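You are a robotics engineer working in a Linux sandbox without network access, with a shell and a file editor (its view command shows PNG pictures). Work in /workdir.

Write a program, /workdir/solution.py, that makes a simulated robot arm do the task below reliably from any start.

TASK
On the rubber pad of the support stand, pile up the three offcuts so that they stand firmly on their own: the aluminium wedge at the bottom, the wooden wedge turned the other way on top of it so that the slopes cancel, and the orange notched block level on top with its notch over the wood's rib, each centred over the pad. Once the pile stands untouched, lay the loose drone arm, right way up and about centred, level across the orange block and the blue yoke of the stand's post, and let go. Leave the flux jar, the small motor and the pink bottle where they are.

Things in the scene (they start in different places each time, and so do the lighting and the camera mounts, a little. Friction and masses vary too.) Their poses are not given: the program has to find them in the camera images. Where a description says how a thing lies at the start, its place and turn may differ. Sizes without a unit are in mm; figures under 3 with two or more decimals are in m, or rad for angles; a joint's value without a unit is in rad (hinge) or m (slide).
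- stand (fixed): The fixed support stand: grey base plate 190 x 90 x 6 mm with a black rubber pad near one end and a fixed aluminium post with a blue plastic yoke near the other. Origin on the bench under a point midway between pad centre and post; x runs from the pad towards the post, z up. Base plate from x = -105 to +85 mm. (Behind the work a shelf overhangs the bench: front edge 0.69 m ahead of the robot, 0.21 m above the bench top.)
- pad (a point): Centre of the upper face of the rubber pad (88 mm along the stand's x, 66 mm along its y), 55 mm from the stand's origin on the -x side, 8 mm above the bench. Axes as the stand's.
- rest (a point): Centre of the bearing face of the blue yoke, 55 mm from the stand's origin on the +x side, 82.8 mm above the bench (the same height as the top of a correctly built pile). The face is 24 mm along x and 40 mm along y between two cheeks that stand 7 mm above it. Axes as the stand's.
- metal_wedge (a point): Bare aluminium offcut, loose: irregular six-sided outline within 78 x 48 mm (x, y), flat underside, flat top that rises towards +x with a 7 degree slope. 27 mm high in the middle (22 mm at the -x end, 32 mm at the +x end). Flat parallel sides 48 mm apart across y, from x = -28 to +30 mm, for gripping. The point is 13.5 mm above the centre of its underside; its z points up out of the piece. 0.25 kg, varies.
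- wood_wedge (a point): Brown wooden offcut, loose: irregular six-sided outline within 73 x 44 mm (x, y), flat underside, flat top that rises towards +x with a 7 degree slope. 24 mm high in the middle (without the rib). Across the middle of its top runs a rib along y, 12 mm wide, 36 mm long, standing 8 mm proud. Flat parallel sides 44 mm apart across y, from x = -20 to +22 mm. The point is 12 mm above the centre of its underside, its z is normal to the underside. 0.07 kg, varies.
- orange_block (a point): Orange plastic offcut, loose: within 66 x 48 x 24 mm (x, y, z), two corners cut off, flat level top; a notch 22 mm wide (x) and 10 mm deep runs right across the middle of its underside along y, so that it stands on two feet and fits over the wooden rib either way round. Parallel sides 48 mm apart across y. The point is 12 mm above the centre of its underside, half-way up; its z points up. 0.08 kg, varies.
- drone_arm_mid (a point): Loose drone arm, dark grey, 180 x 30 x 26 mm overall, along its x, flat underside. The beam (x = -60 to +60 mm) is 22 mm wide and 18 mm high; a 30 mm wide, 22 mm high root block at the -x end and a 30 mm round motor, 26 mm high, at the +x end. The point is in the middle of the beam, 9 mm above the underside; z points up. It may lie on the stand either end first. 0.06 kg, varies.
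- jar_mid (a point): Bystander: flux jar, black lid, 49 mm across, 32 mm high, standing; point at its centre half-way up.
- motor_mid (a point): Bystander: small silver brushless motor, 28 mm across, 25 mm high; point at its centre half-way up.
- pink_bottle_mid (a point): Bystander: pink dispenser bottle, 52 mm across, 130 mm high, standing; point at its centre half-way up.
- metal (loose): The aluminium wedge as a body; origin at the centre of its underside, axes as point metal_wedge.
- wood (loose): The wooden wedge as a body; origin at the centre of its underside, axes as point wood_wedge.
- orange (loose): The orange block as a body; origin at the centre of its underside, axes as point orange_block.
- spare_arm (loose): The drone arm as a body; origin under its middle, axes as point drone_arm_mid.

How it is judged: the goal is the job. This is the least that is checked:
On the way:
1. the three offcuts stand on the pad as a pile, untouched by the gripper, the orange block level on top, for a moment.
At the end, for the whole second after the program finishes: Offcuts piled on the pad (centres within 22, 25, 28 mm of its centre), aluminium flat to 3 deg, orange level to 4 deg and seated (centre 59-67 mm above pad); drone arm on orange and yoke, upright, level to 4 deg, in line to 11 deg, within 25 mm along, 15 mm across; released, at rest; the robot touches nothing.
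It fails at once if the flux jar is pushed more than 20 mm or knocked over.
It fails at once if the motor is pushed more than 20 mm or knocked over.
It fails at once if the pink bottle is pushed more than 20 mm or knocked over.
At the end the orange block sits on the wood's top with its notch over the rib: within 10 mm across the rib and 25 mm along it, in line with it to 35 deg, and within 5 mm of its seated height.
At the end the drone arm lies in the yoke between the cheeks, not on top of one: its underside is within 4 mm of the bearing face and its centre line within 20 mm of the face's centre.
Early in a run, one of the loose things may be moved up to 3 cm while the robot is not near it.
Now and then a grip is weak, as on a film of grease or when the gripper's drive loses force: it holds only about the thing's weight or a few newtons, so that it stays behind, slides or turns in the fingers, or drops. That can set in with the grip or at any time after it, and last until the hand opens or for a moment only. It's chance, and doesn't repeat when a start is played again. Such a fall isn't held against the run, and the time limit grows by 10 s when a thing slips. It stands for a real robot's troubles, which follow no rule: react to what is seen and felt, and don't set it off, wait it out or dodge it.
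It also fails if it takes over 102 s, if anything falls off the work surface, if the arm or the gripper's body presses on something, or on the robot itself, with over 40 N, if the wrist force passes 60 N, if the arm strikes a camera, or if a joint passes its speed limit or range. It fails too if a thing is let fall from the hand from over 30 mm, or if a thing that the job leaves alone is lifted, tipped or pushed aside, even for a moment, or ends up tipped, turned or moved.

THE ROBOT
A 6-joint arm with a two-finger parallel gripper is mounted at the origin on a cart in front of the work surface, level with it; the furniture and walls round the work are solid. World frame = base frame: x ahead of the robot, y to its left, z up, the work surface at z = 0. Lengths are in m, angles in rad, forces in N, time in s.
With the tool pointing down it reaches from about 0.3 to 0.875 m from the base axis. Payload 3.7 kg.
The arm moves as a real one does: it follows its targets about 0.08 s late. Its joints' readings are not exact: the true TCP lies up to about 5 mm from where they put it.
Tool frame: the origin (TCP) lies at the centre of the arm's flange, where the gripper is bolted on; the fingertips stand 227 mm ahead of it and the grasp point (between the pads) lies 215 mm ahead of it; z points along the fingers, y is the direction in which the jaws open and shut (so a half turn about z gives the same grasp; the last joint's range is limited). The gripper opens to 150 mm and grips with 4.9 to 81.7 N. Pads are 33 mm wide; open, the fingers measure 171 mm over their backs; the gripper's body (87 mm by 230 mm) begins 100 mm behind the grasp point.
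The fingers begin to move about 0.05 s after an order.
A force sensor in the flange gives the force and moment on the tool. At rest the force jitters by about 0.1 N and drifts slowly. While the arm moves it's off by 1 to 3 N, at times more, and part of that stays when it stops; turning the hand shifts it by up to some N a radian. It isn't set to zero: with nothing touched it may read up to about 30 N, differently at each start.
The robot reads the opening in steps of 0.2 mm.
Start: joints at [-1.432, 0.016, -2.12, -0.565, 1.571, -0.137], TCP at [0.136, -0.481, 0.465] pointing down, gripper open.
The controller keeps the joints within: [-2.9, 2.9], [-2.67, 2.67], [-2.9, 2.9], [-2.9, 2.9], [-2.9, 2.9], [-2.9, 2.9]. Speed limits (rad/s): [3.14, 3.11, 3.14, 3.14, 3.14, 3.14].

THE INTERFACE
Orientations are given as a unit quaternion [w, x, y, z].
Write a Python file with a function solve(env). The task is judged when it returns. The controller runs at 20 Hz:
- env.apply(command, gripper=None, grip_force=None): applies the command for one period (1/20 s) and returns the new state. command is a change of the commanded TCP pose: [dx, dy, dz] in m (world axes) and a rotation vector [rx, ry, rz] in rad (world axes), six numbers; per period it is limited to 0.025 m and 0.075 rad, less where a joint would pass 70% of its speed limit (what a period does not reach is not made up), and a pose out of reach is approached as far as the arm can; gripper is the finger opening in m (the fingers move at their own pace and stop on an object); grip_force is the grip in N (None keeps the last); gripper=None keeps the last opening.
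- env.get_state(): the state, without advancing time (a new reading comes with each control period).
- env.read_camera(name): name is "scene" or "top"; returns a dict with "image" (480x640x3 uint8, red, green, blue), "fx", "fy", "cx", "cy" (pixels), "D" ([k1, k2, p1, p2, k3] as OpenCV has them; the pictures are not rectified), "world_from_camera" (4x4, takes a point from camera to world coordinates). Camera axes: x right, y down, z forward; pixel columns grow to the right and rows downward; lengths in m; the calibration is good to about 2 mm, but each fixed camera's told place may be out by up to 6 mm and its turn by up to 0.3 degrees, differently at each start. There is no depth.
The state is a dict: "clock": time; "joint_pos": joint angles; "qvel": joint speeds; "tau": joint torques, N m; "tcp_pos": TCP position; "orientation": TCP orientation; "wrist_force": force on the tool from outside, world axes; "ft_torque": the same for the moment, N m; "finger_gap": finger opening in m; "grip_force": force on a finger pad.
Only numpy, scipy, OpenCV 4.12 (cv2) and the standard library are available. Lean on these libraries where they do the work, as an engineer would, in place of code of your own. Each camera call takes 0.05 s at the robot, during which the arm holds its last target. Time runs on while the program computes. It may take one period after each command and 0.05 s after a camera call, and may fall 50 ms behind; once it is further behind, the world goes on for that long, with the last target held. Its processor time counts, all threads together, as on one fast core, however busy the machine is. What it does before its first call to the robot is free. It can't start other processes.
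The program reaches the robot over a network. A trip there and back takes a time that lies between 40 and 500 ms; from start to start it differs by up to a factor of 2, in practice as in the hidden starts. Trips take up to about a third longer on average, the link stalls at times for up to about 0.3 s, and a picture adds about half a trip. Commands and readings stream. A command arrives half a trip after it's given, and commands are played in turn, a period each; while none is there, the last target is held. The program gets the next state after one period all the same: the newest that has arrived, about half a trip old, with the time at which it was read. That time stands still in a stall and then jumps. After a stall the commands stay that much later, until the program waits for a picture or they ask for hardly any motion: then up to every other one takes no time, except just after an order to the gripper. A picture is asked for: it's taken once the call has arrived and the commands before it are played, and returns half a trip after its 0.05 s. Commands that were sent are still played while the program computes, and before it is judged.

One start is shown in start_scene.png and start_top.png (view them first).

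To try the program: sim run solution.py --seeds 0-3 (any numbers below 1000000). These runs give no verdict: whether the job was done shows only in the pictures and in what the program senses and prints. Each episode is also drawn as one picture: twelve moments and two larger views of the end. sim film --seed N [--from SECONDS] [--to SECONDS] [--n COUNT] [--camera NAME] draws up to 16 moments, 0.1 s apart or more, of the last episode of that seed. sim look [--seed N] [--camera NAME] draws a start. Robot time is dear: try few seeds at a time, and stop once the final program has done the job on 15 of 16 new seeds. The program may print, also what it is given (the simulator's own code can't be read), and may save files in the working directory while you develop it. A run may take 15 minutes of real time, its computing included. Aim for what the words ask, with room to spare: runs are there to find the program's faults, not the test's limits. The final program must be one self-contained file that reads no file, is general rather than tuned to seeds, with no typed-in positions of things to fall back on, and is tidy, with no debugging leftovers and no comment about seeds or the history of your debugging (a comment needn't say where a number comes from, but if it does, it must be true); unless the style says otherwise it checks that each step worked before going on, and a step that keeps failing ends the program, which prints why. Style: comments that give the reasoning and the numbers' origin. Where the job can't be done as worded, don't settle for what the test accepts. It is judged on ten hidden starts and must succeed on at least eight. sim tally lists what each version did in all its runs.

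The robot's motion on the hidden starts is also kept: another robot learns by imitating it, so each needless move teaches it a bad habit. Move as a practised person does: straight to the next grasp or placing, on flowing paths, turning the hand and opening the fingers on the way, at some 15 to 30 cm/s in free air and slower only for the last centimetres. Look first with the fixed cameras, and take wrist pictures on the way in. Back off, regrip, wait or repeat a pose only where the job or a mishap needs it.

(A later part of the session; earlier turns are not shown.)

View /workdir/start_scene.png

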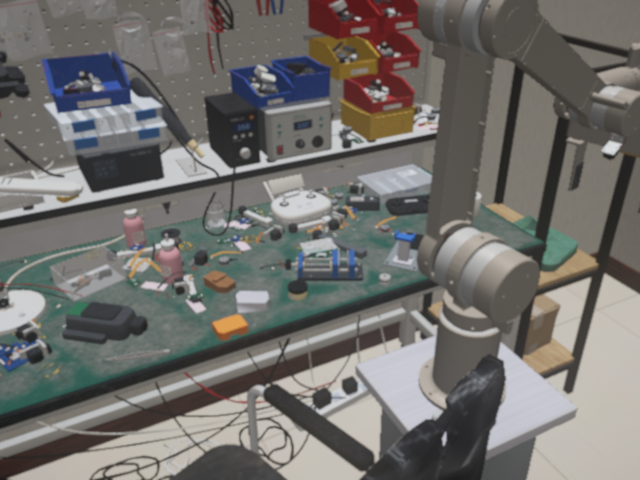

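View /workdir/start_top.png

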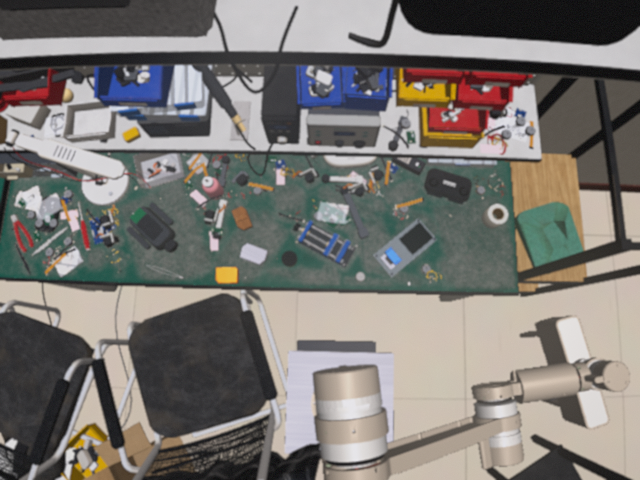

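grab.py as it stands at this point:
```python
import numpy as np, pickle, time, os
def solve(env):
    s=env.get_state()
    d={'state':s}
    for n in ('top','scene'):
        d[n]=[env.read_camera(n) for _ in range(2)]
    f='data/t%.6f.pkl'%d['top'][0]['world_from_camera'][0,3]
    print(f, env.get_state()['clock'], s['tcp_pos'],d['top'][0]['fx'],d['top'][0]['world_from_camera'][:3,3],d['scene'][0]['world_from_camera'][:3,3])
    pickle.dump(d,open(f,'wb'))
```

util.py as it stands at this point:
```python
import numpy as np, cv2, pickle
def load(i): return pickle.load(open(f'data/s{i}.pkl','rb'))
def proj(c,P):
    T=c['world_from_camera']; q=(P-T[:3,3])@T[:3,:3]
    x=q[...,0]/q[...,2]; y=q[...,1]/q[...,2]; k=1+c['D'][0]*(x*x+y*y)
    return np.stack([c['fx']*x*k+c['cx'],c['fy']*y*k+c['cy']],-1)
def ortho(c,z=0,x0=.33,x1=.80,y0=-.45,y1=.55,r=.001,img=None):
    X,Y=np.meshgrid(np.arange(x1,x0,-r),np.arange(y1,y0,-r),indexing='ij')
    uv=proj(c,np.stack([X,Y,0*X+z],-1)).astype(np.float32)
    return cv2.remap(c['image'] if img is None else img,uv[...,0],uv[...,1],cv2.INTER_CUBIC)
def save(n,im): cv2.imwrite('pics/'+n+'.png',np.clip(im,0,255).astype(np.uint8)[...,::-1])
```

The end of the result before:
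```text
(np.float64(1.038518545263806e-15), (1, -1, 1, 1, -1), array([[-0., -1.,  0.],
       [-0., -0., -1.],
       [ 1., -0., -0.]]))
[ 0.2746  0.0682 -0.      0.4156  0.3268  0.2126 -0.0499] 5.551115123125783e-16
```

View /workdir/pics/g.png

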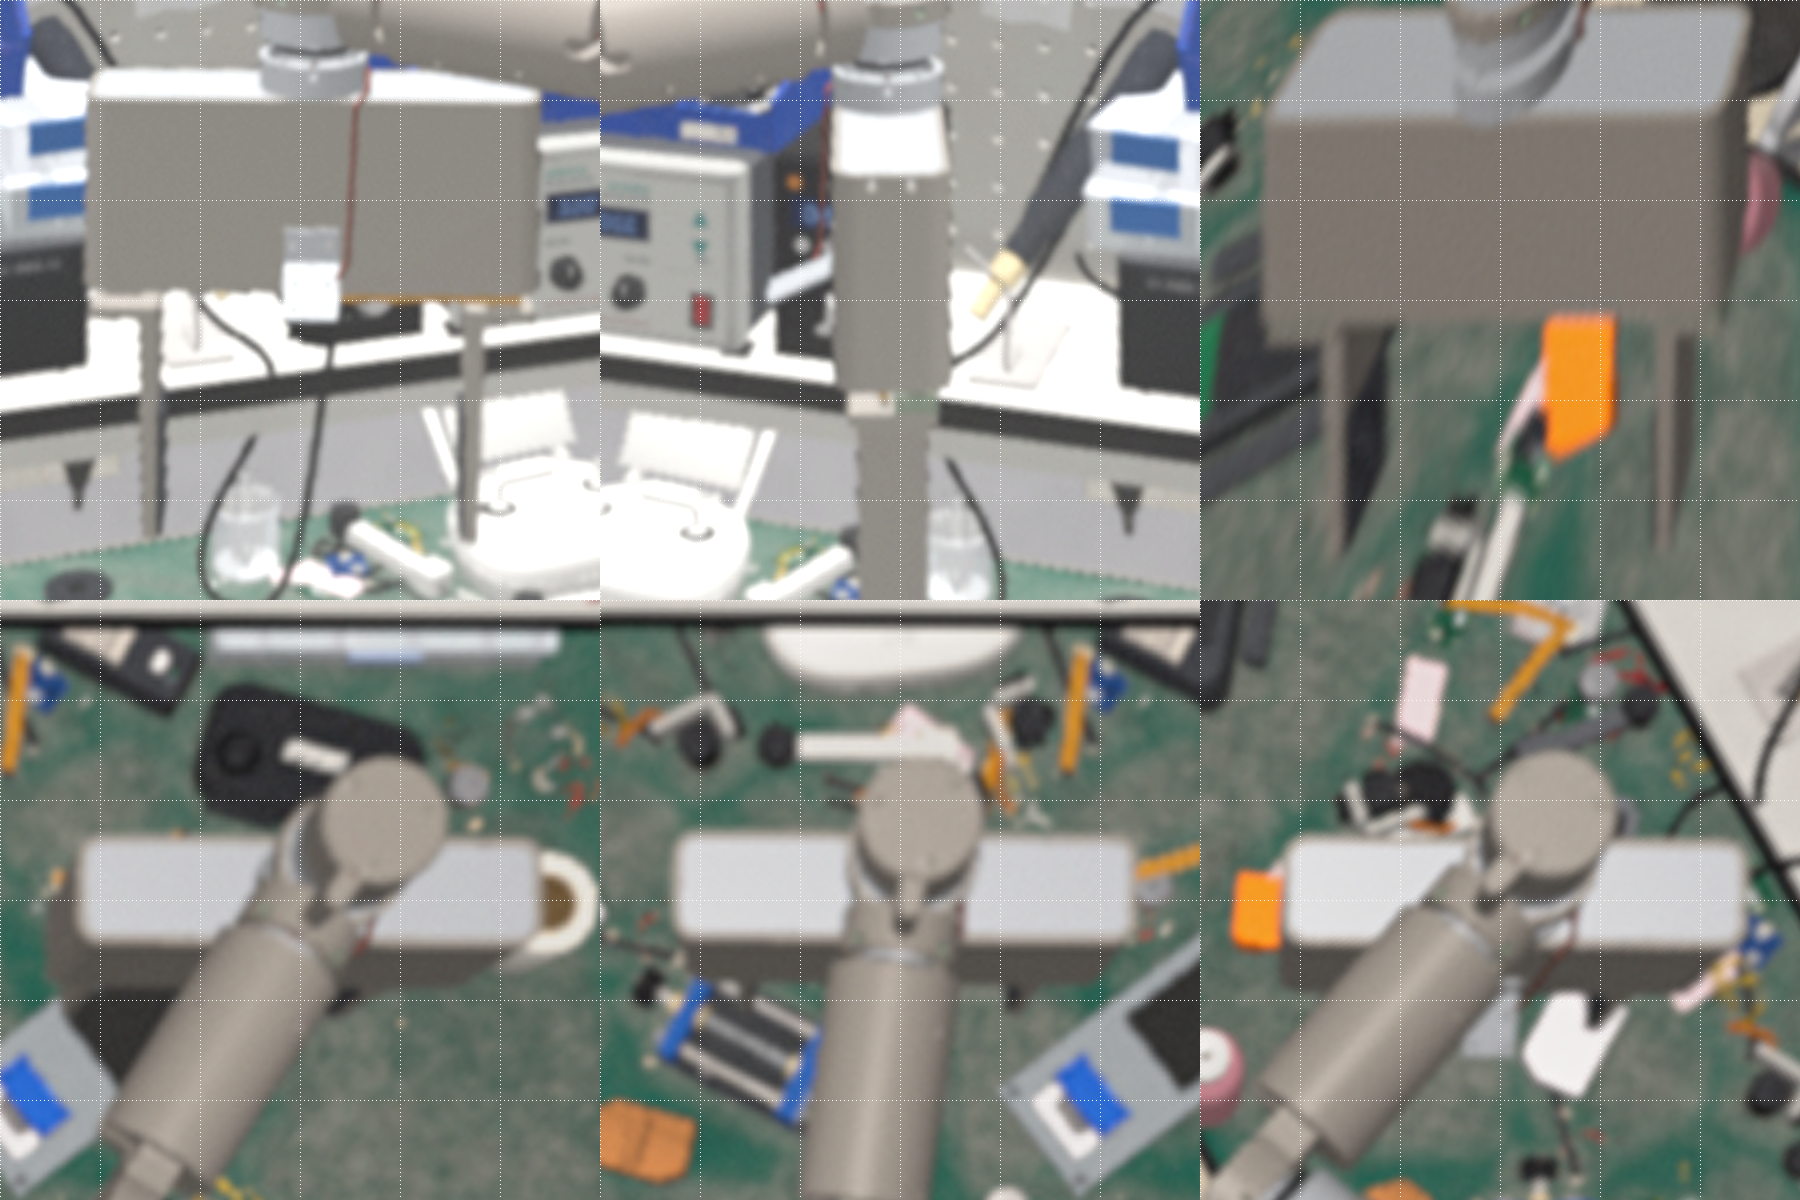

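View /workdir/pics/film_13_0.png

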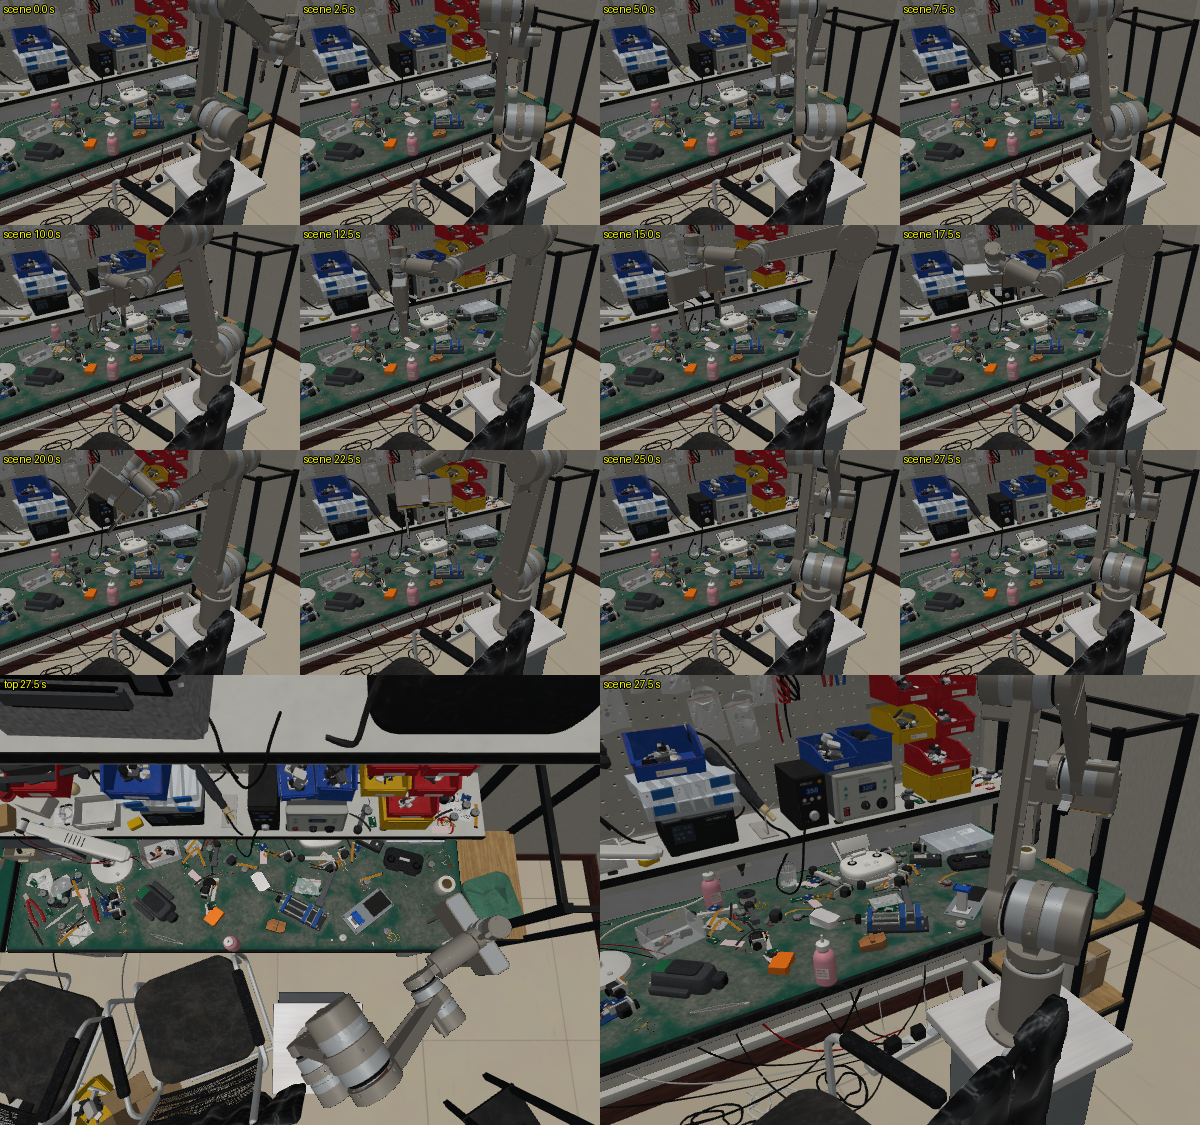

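```bash
cd /workdir; sed -i 's/range(2)/range(1)/' grab.py; sim run grab.py --seeds 12-29 > log; i=12; for f in $(grep -o 'data/t[0-9.]*pkl' log); do mv $f data/s$i.pkl; i=$((i+1)); done
python3 -c "
from util import *
o=[ortho(load(i)['top'][0],.02,x0=.3,x1=.74,r=.0015) for i in range(12,30)]
save('o0',np.vstack([np.hstack(o[i:i+3]) for i in range(0,18,3)]))
L=[(0,.6,.215),(1,.5,.25),(3,.565,.265),(6,.512,.295),(9,.508,.256),(10,.56,.24),(0,.42,.14),(2,.405,.28),(3,.502,.337),(5,.475,.236),(7,.425,.217),(11,.432,.29),(1,.63,.163),(2,.467,.21),(3,.413,.165),(7,.515,.252),(8,.443,.208),(10,.42,.248)]
rows=[]
for k in range(3):
  a=[];b=[]
  for s,x,y in L[6*k:6*k+6]:
    d=load(s);a.append(ortho(d['top'][0],.02,x-.06,x+.06,y-.06,y+.06,.0004)[:300,:300])
    u,v=proj(d['scene'][0],np.array([x,y,.012])).astype(int);b.append(cv2.resize(d['scene'][0]['image'][v-25:v+25,u-25:u+25],(300,300),interpolation=cv2.INTER_CUBIC))
  rows+=[np.hstack(a),np.hstack(b)]
save('z',np.vstack(rows))
d=load(2)
save('g',np.vstack([cv2.resize(d['top'][0]['image'][130:300,60:460],None,fx=5,fy=5,interpolation=cv2.INTER_CUBIC),cv2.resize(d['scene'][0]['image'][140:320,40:440],None,fx=5,fy=5,interpolation=cv2.INTER_CUBIC)]))
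"
```

View /workdir/pics/o0.png

View /workdir/pics/z.png

View /workdir/pics/g.png

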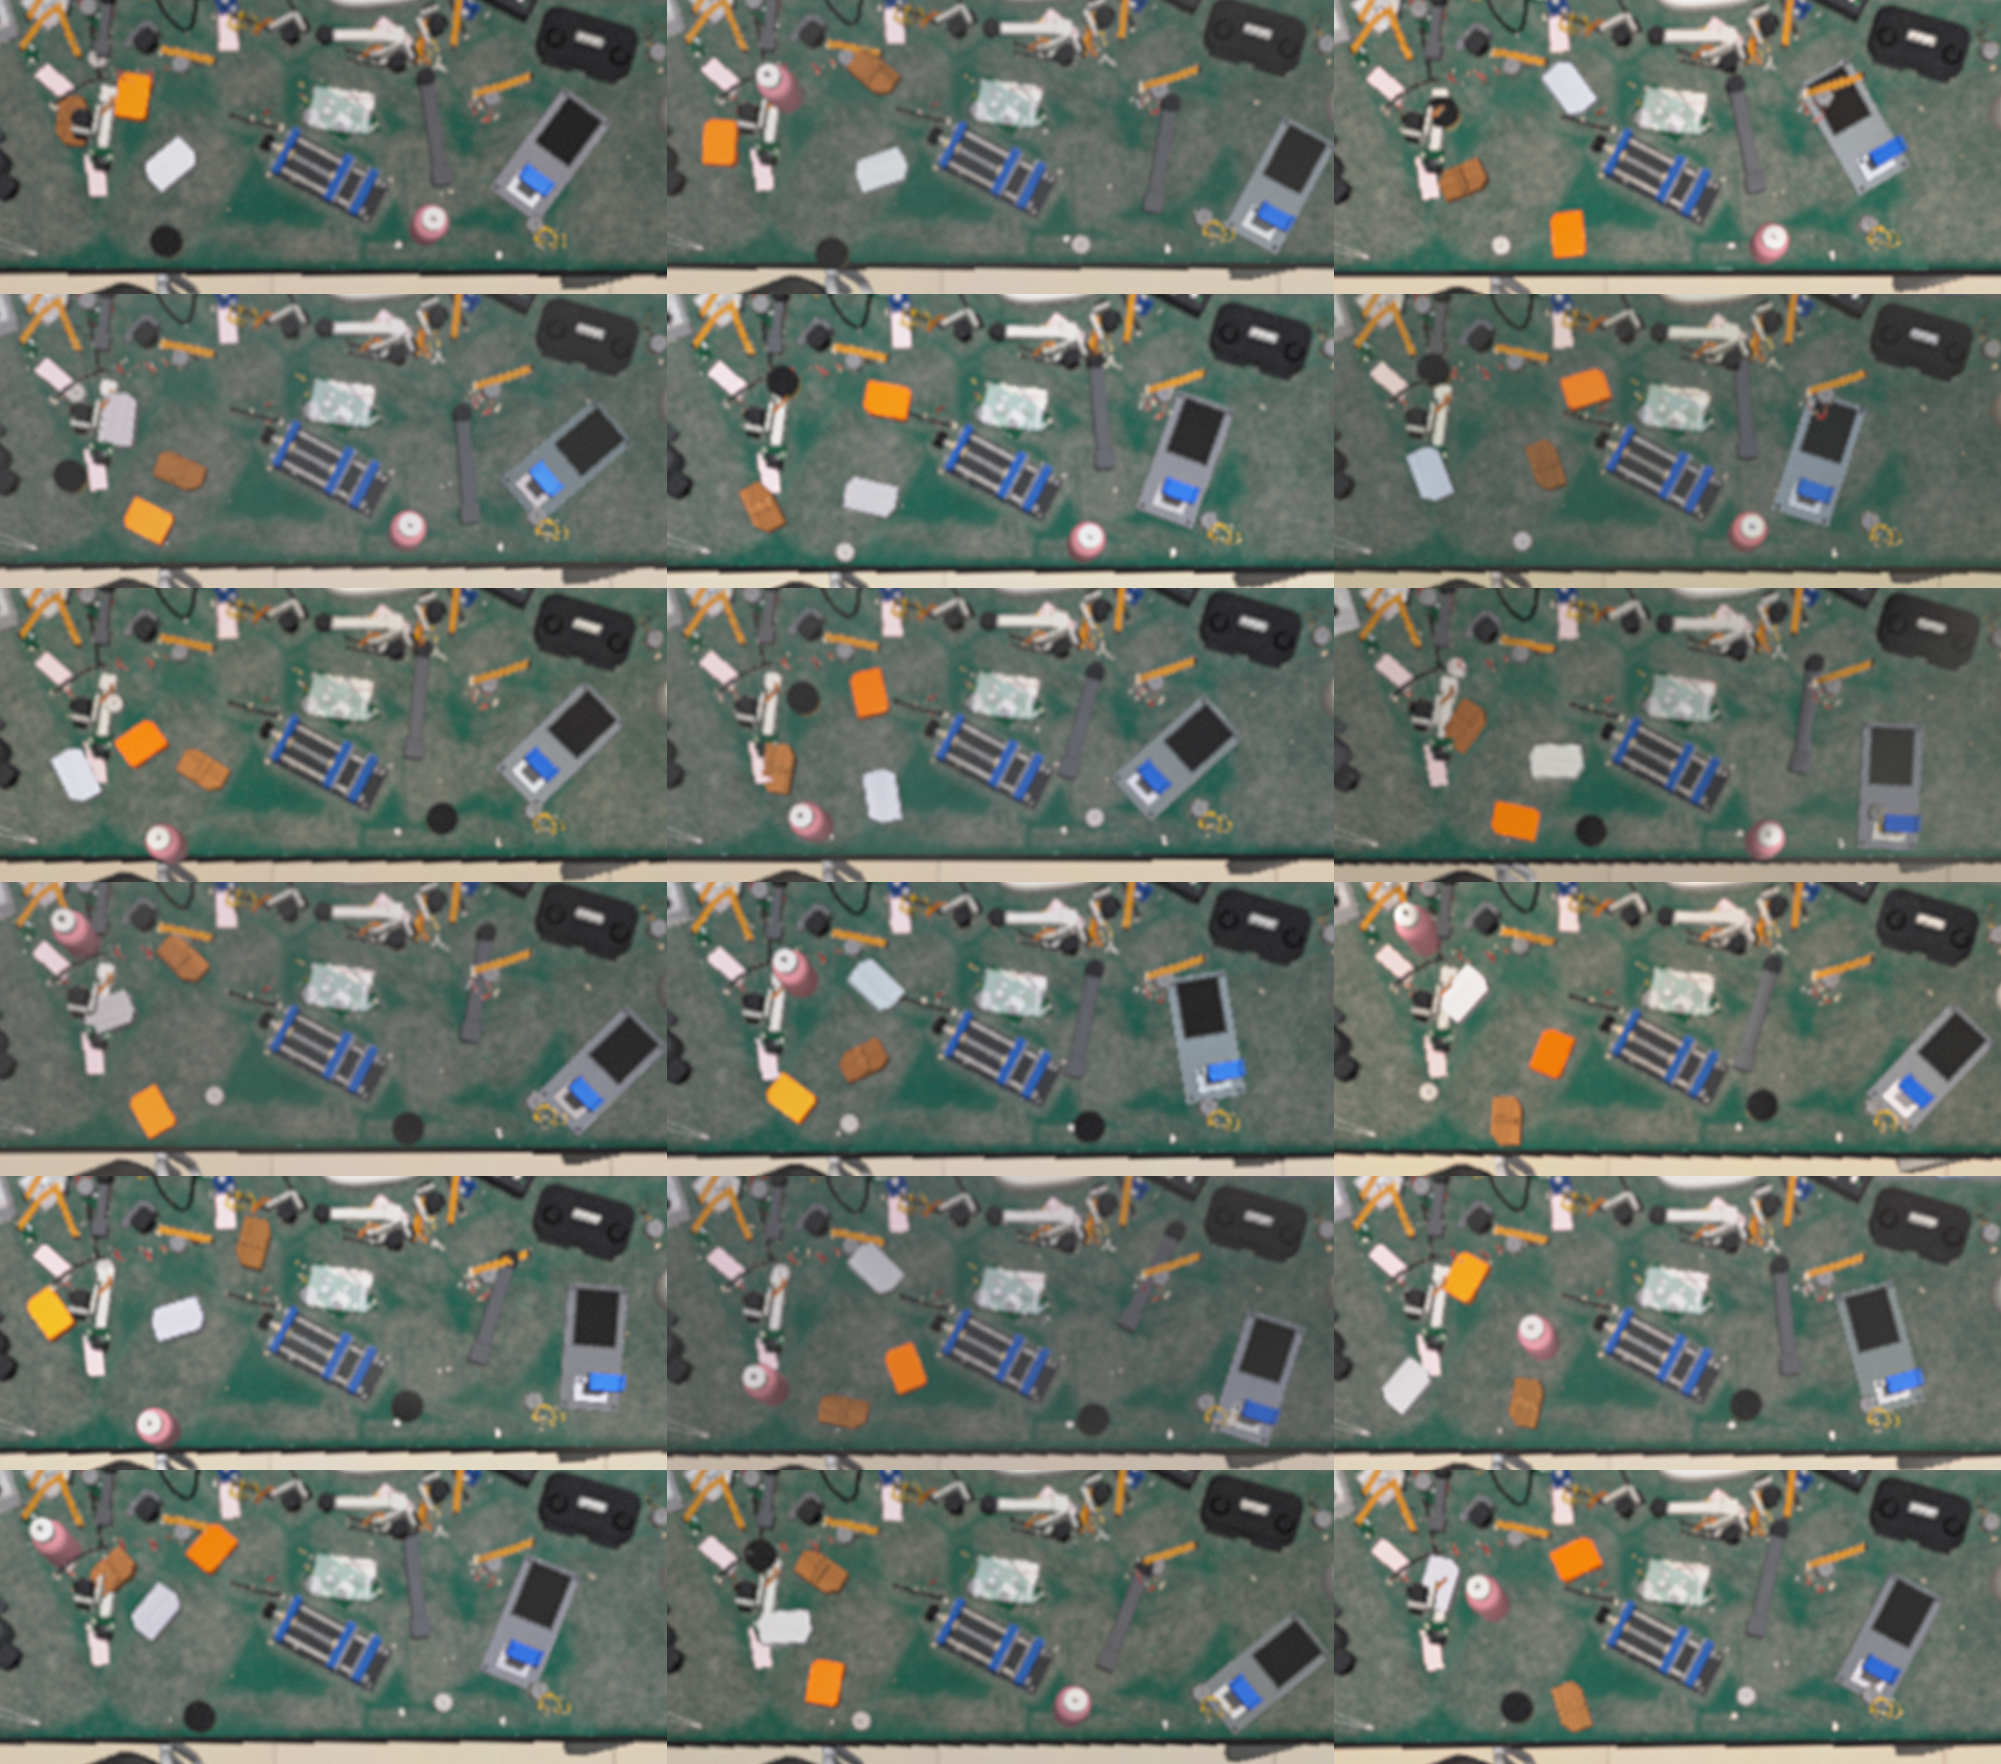

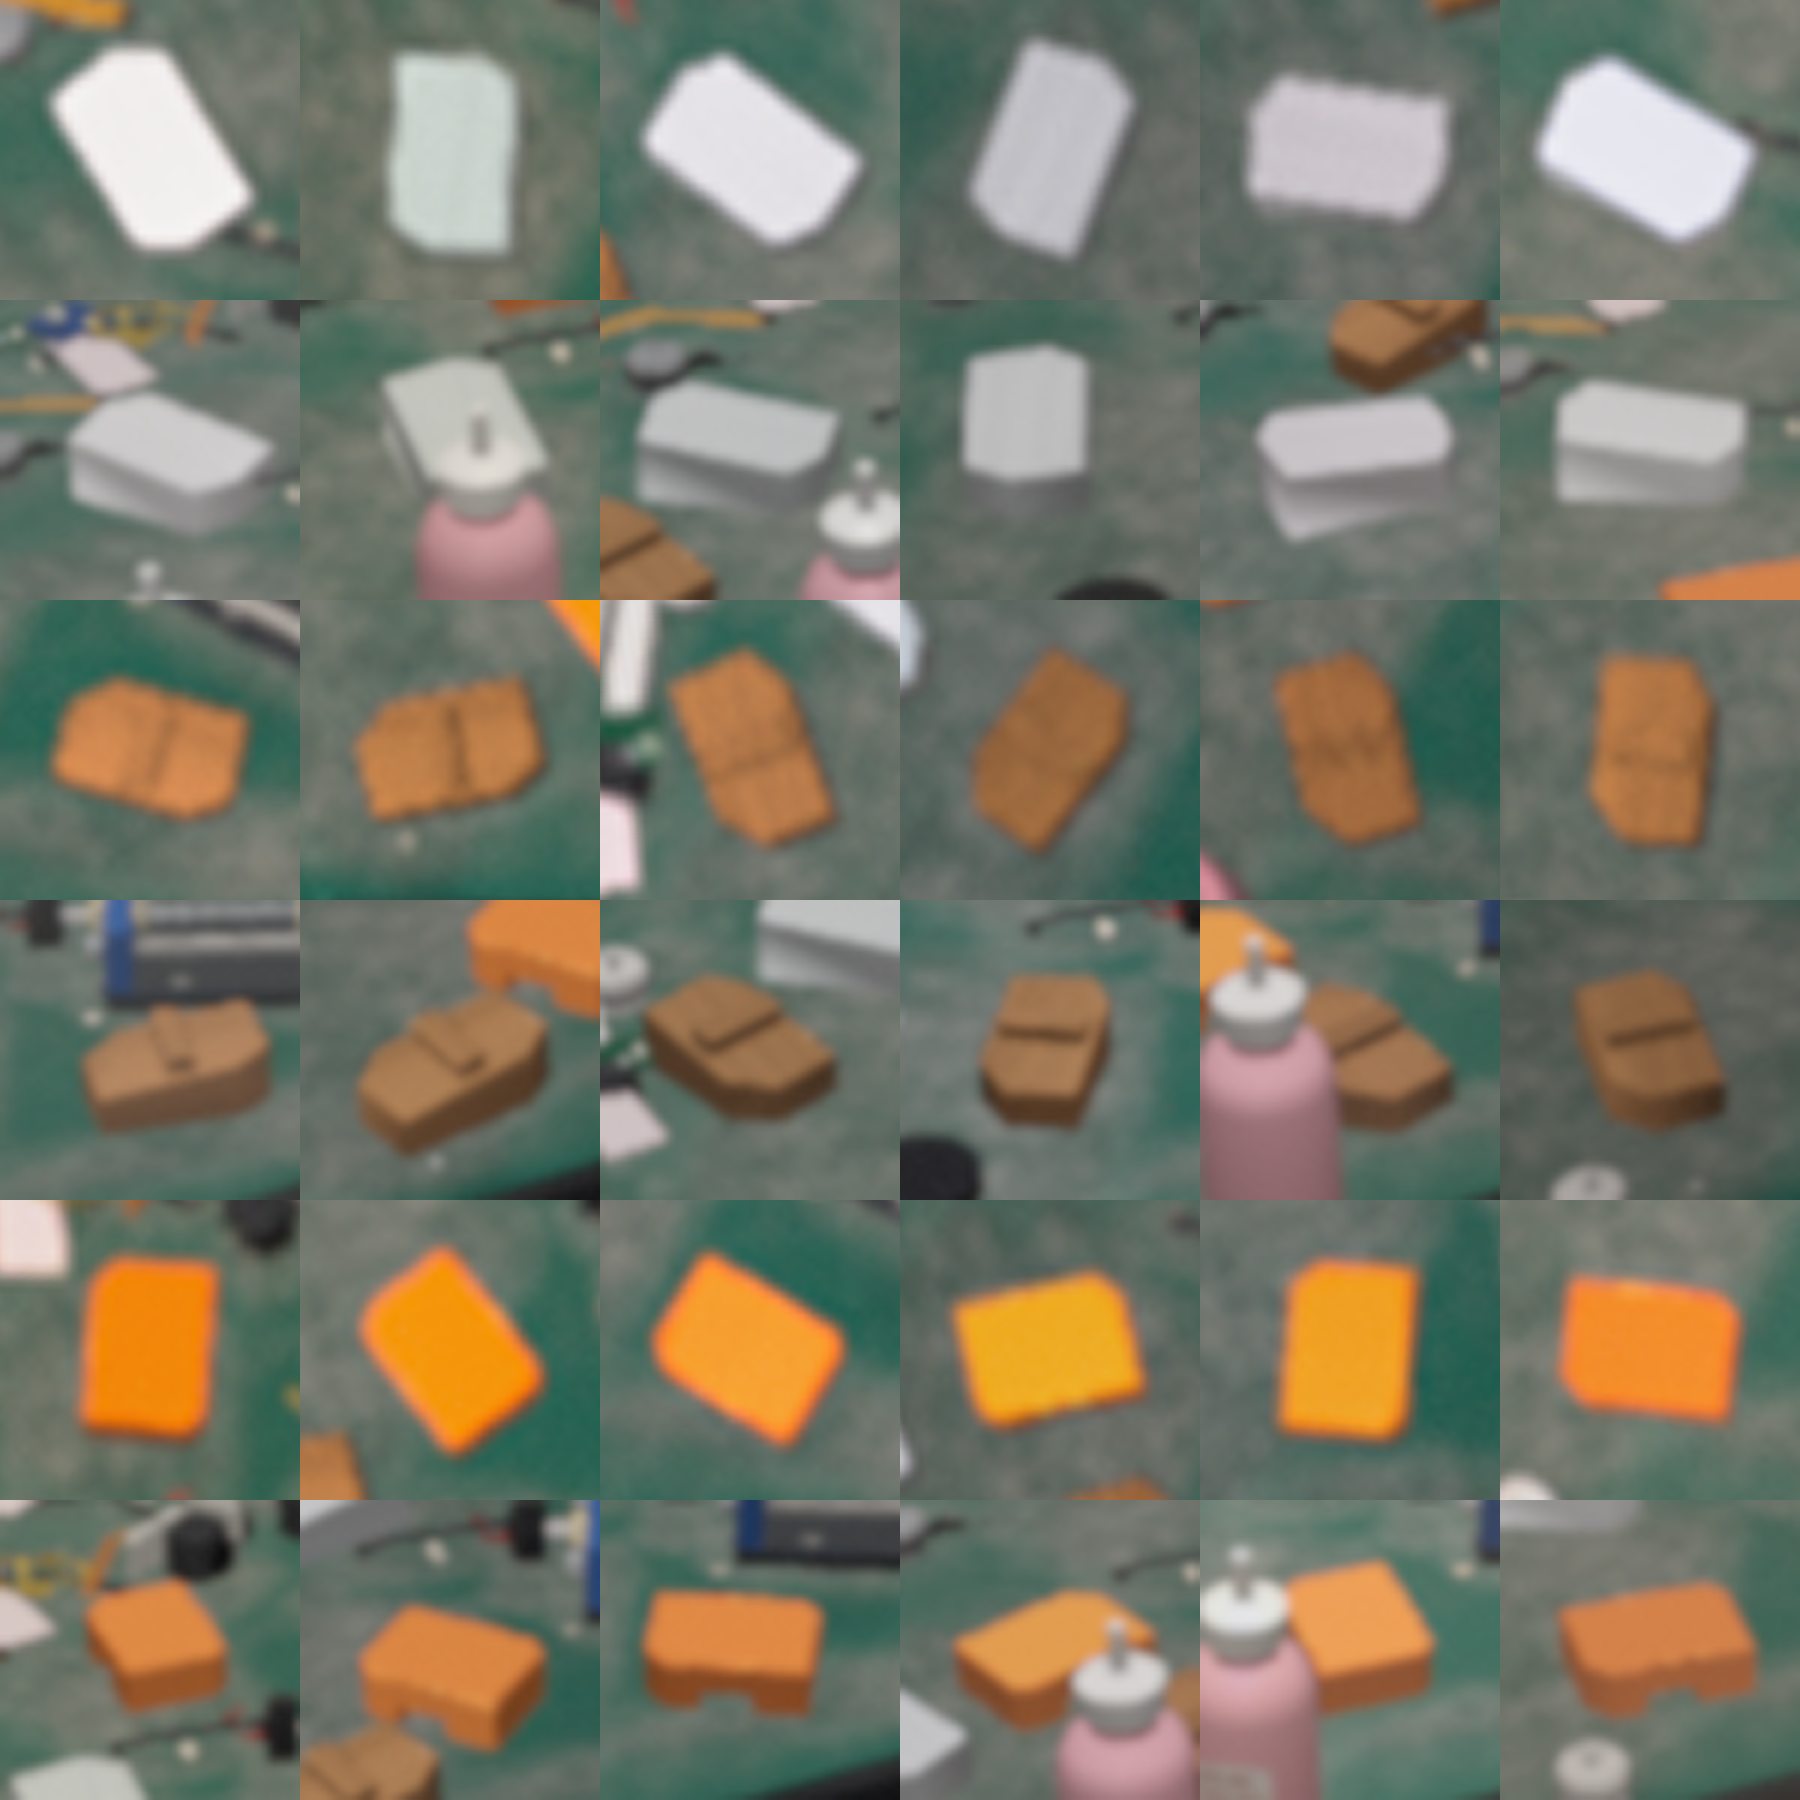

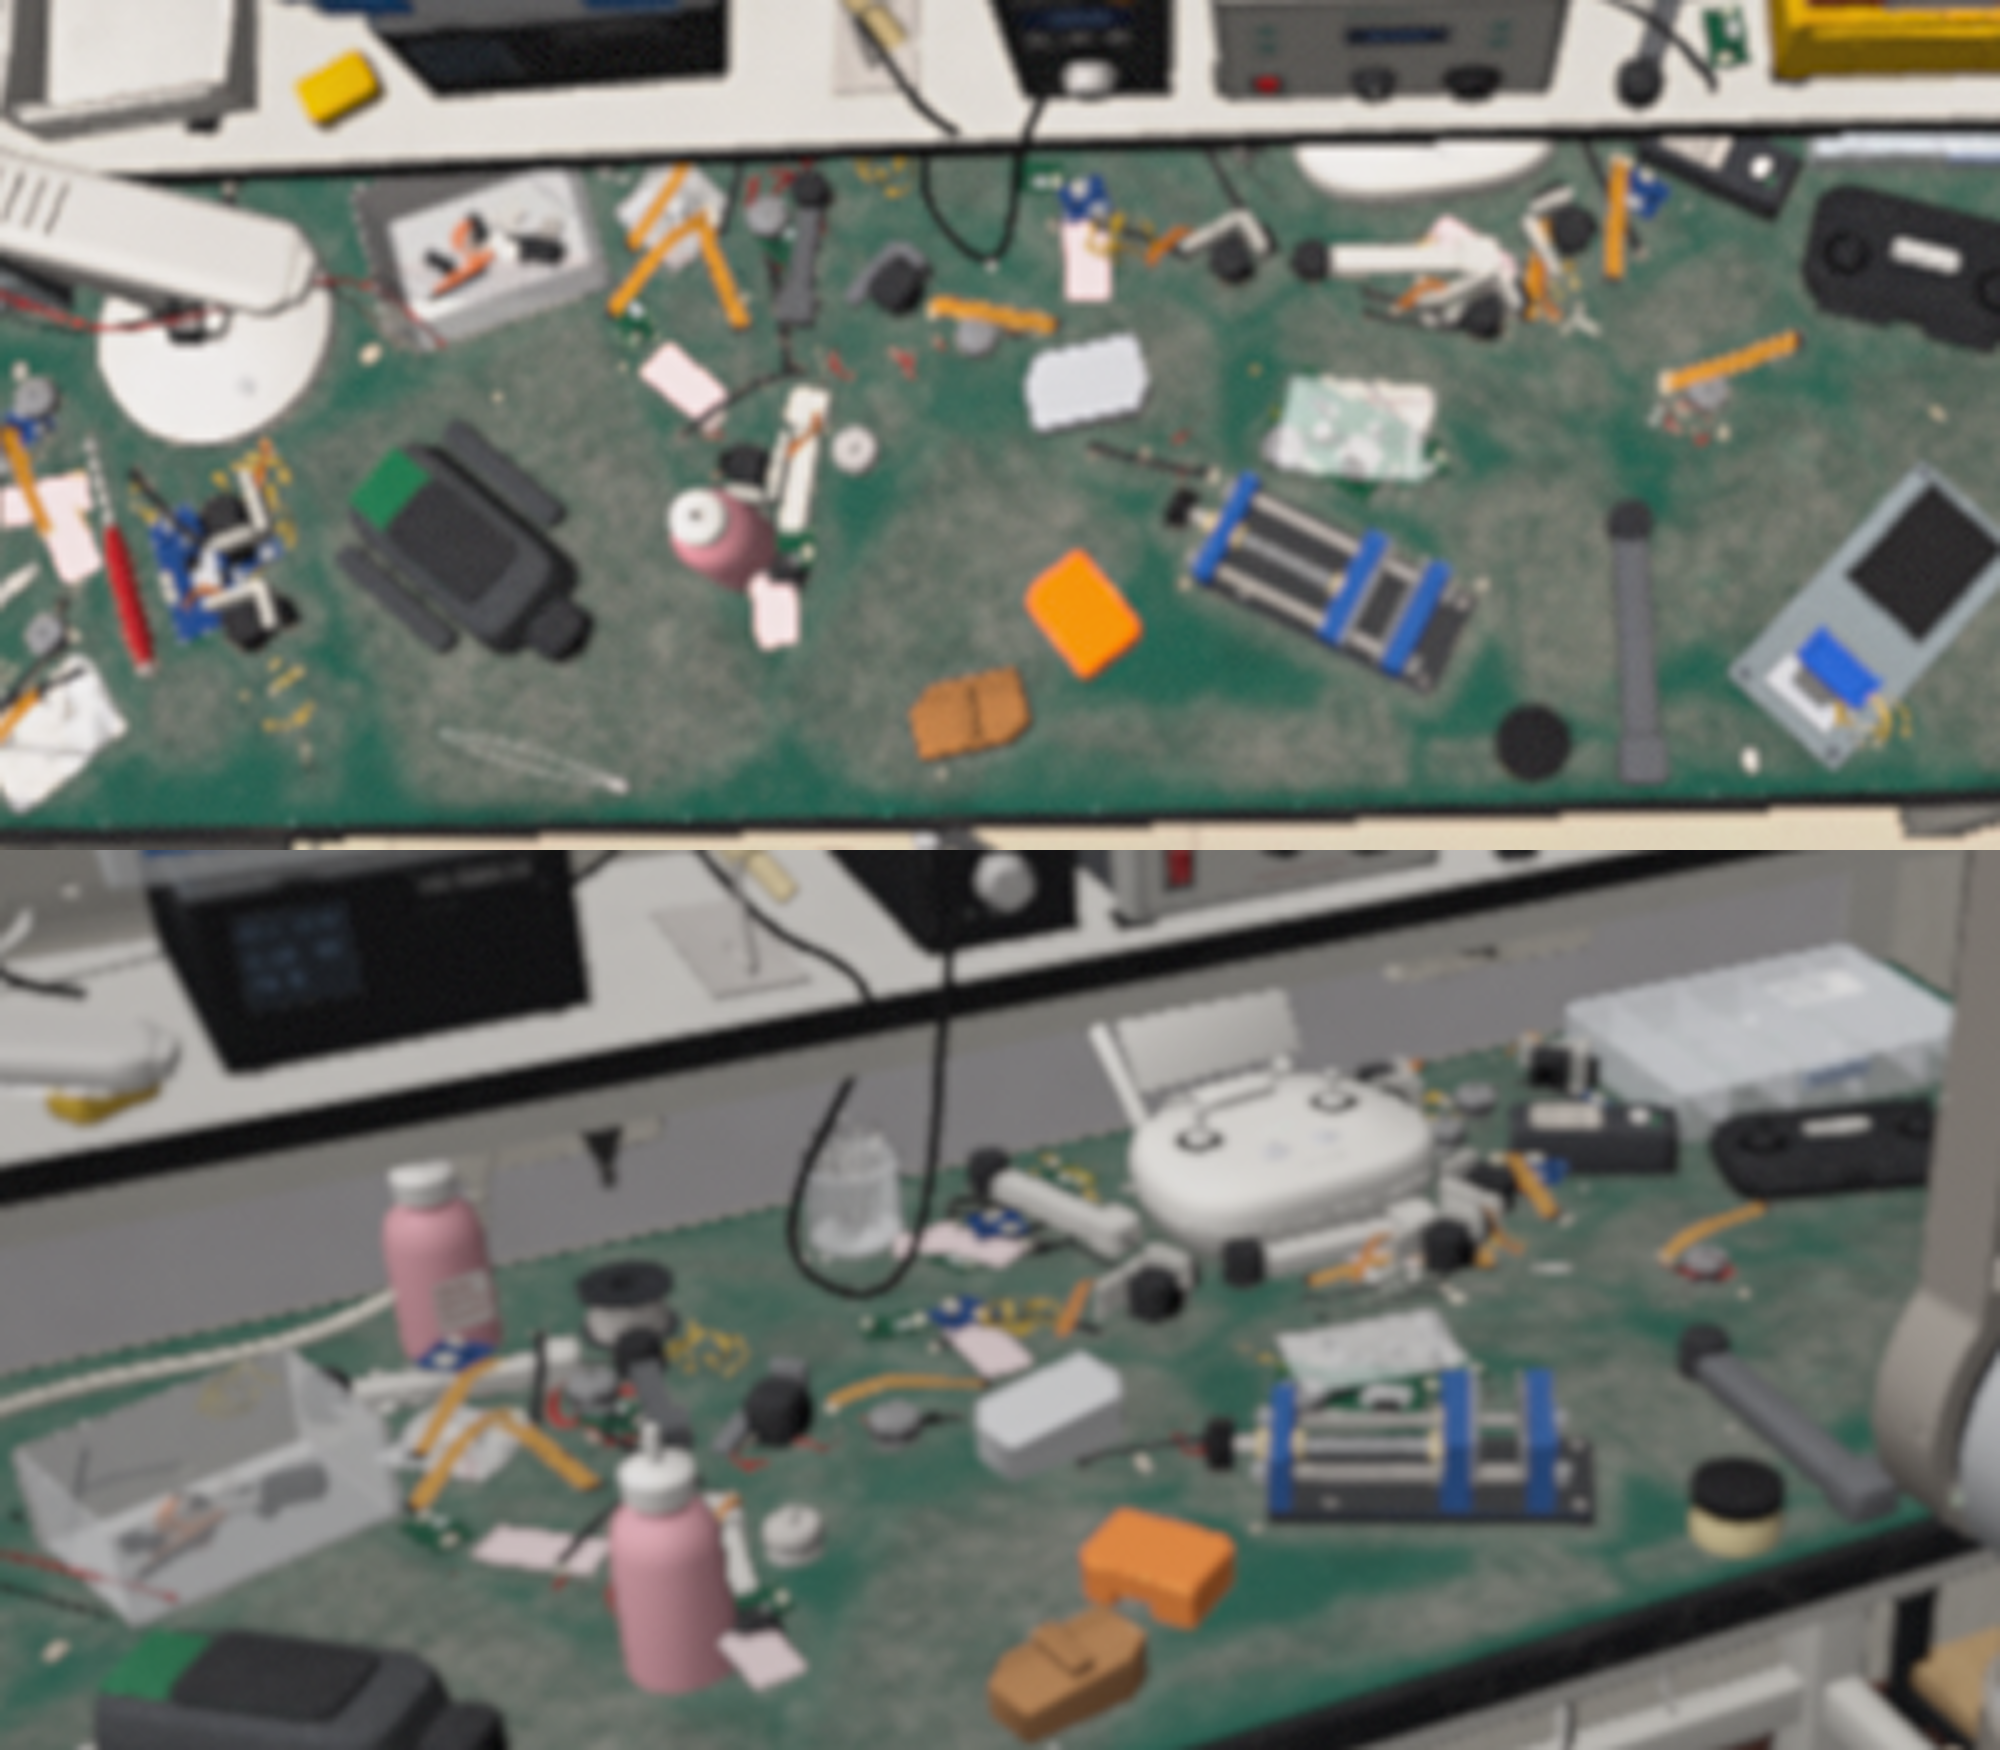

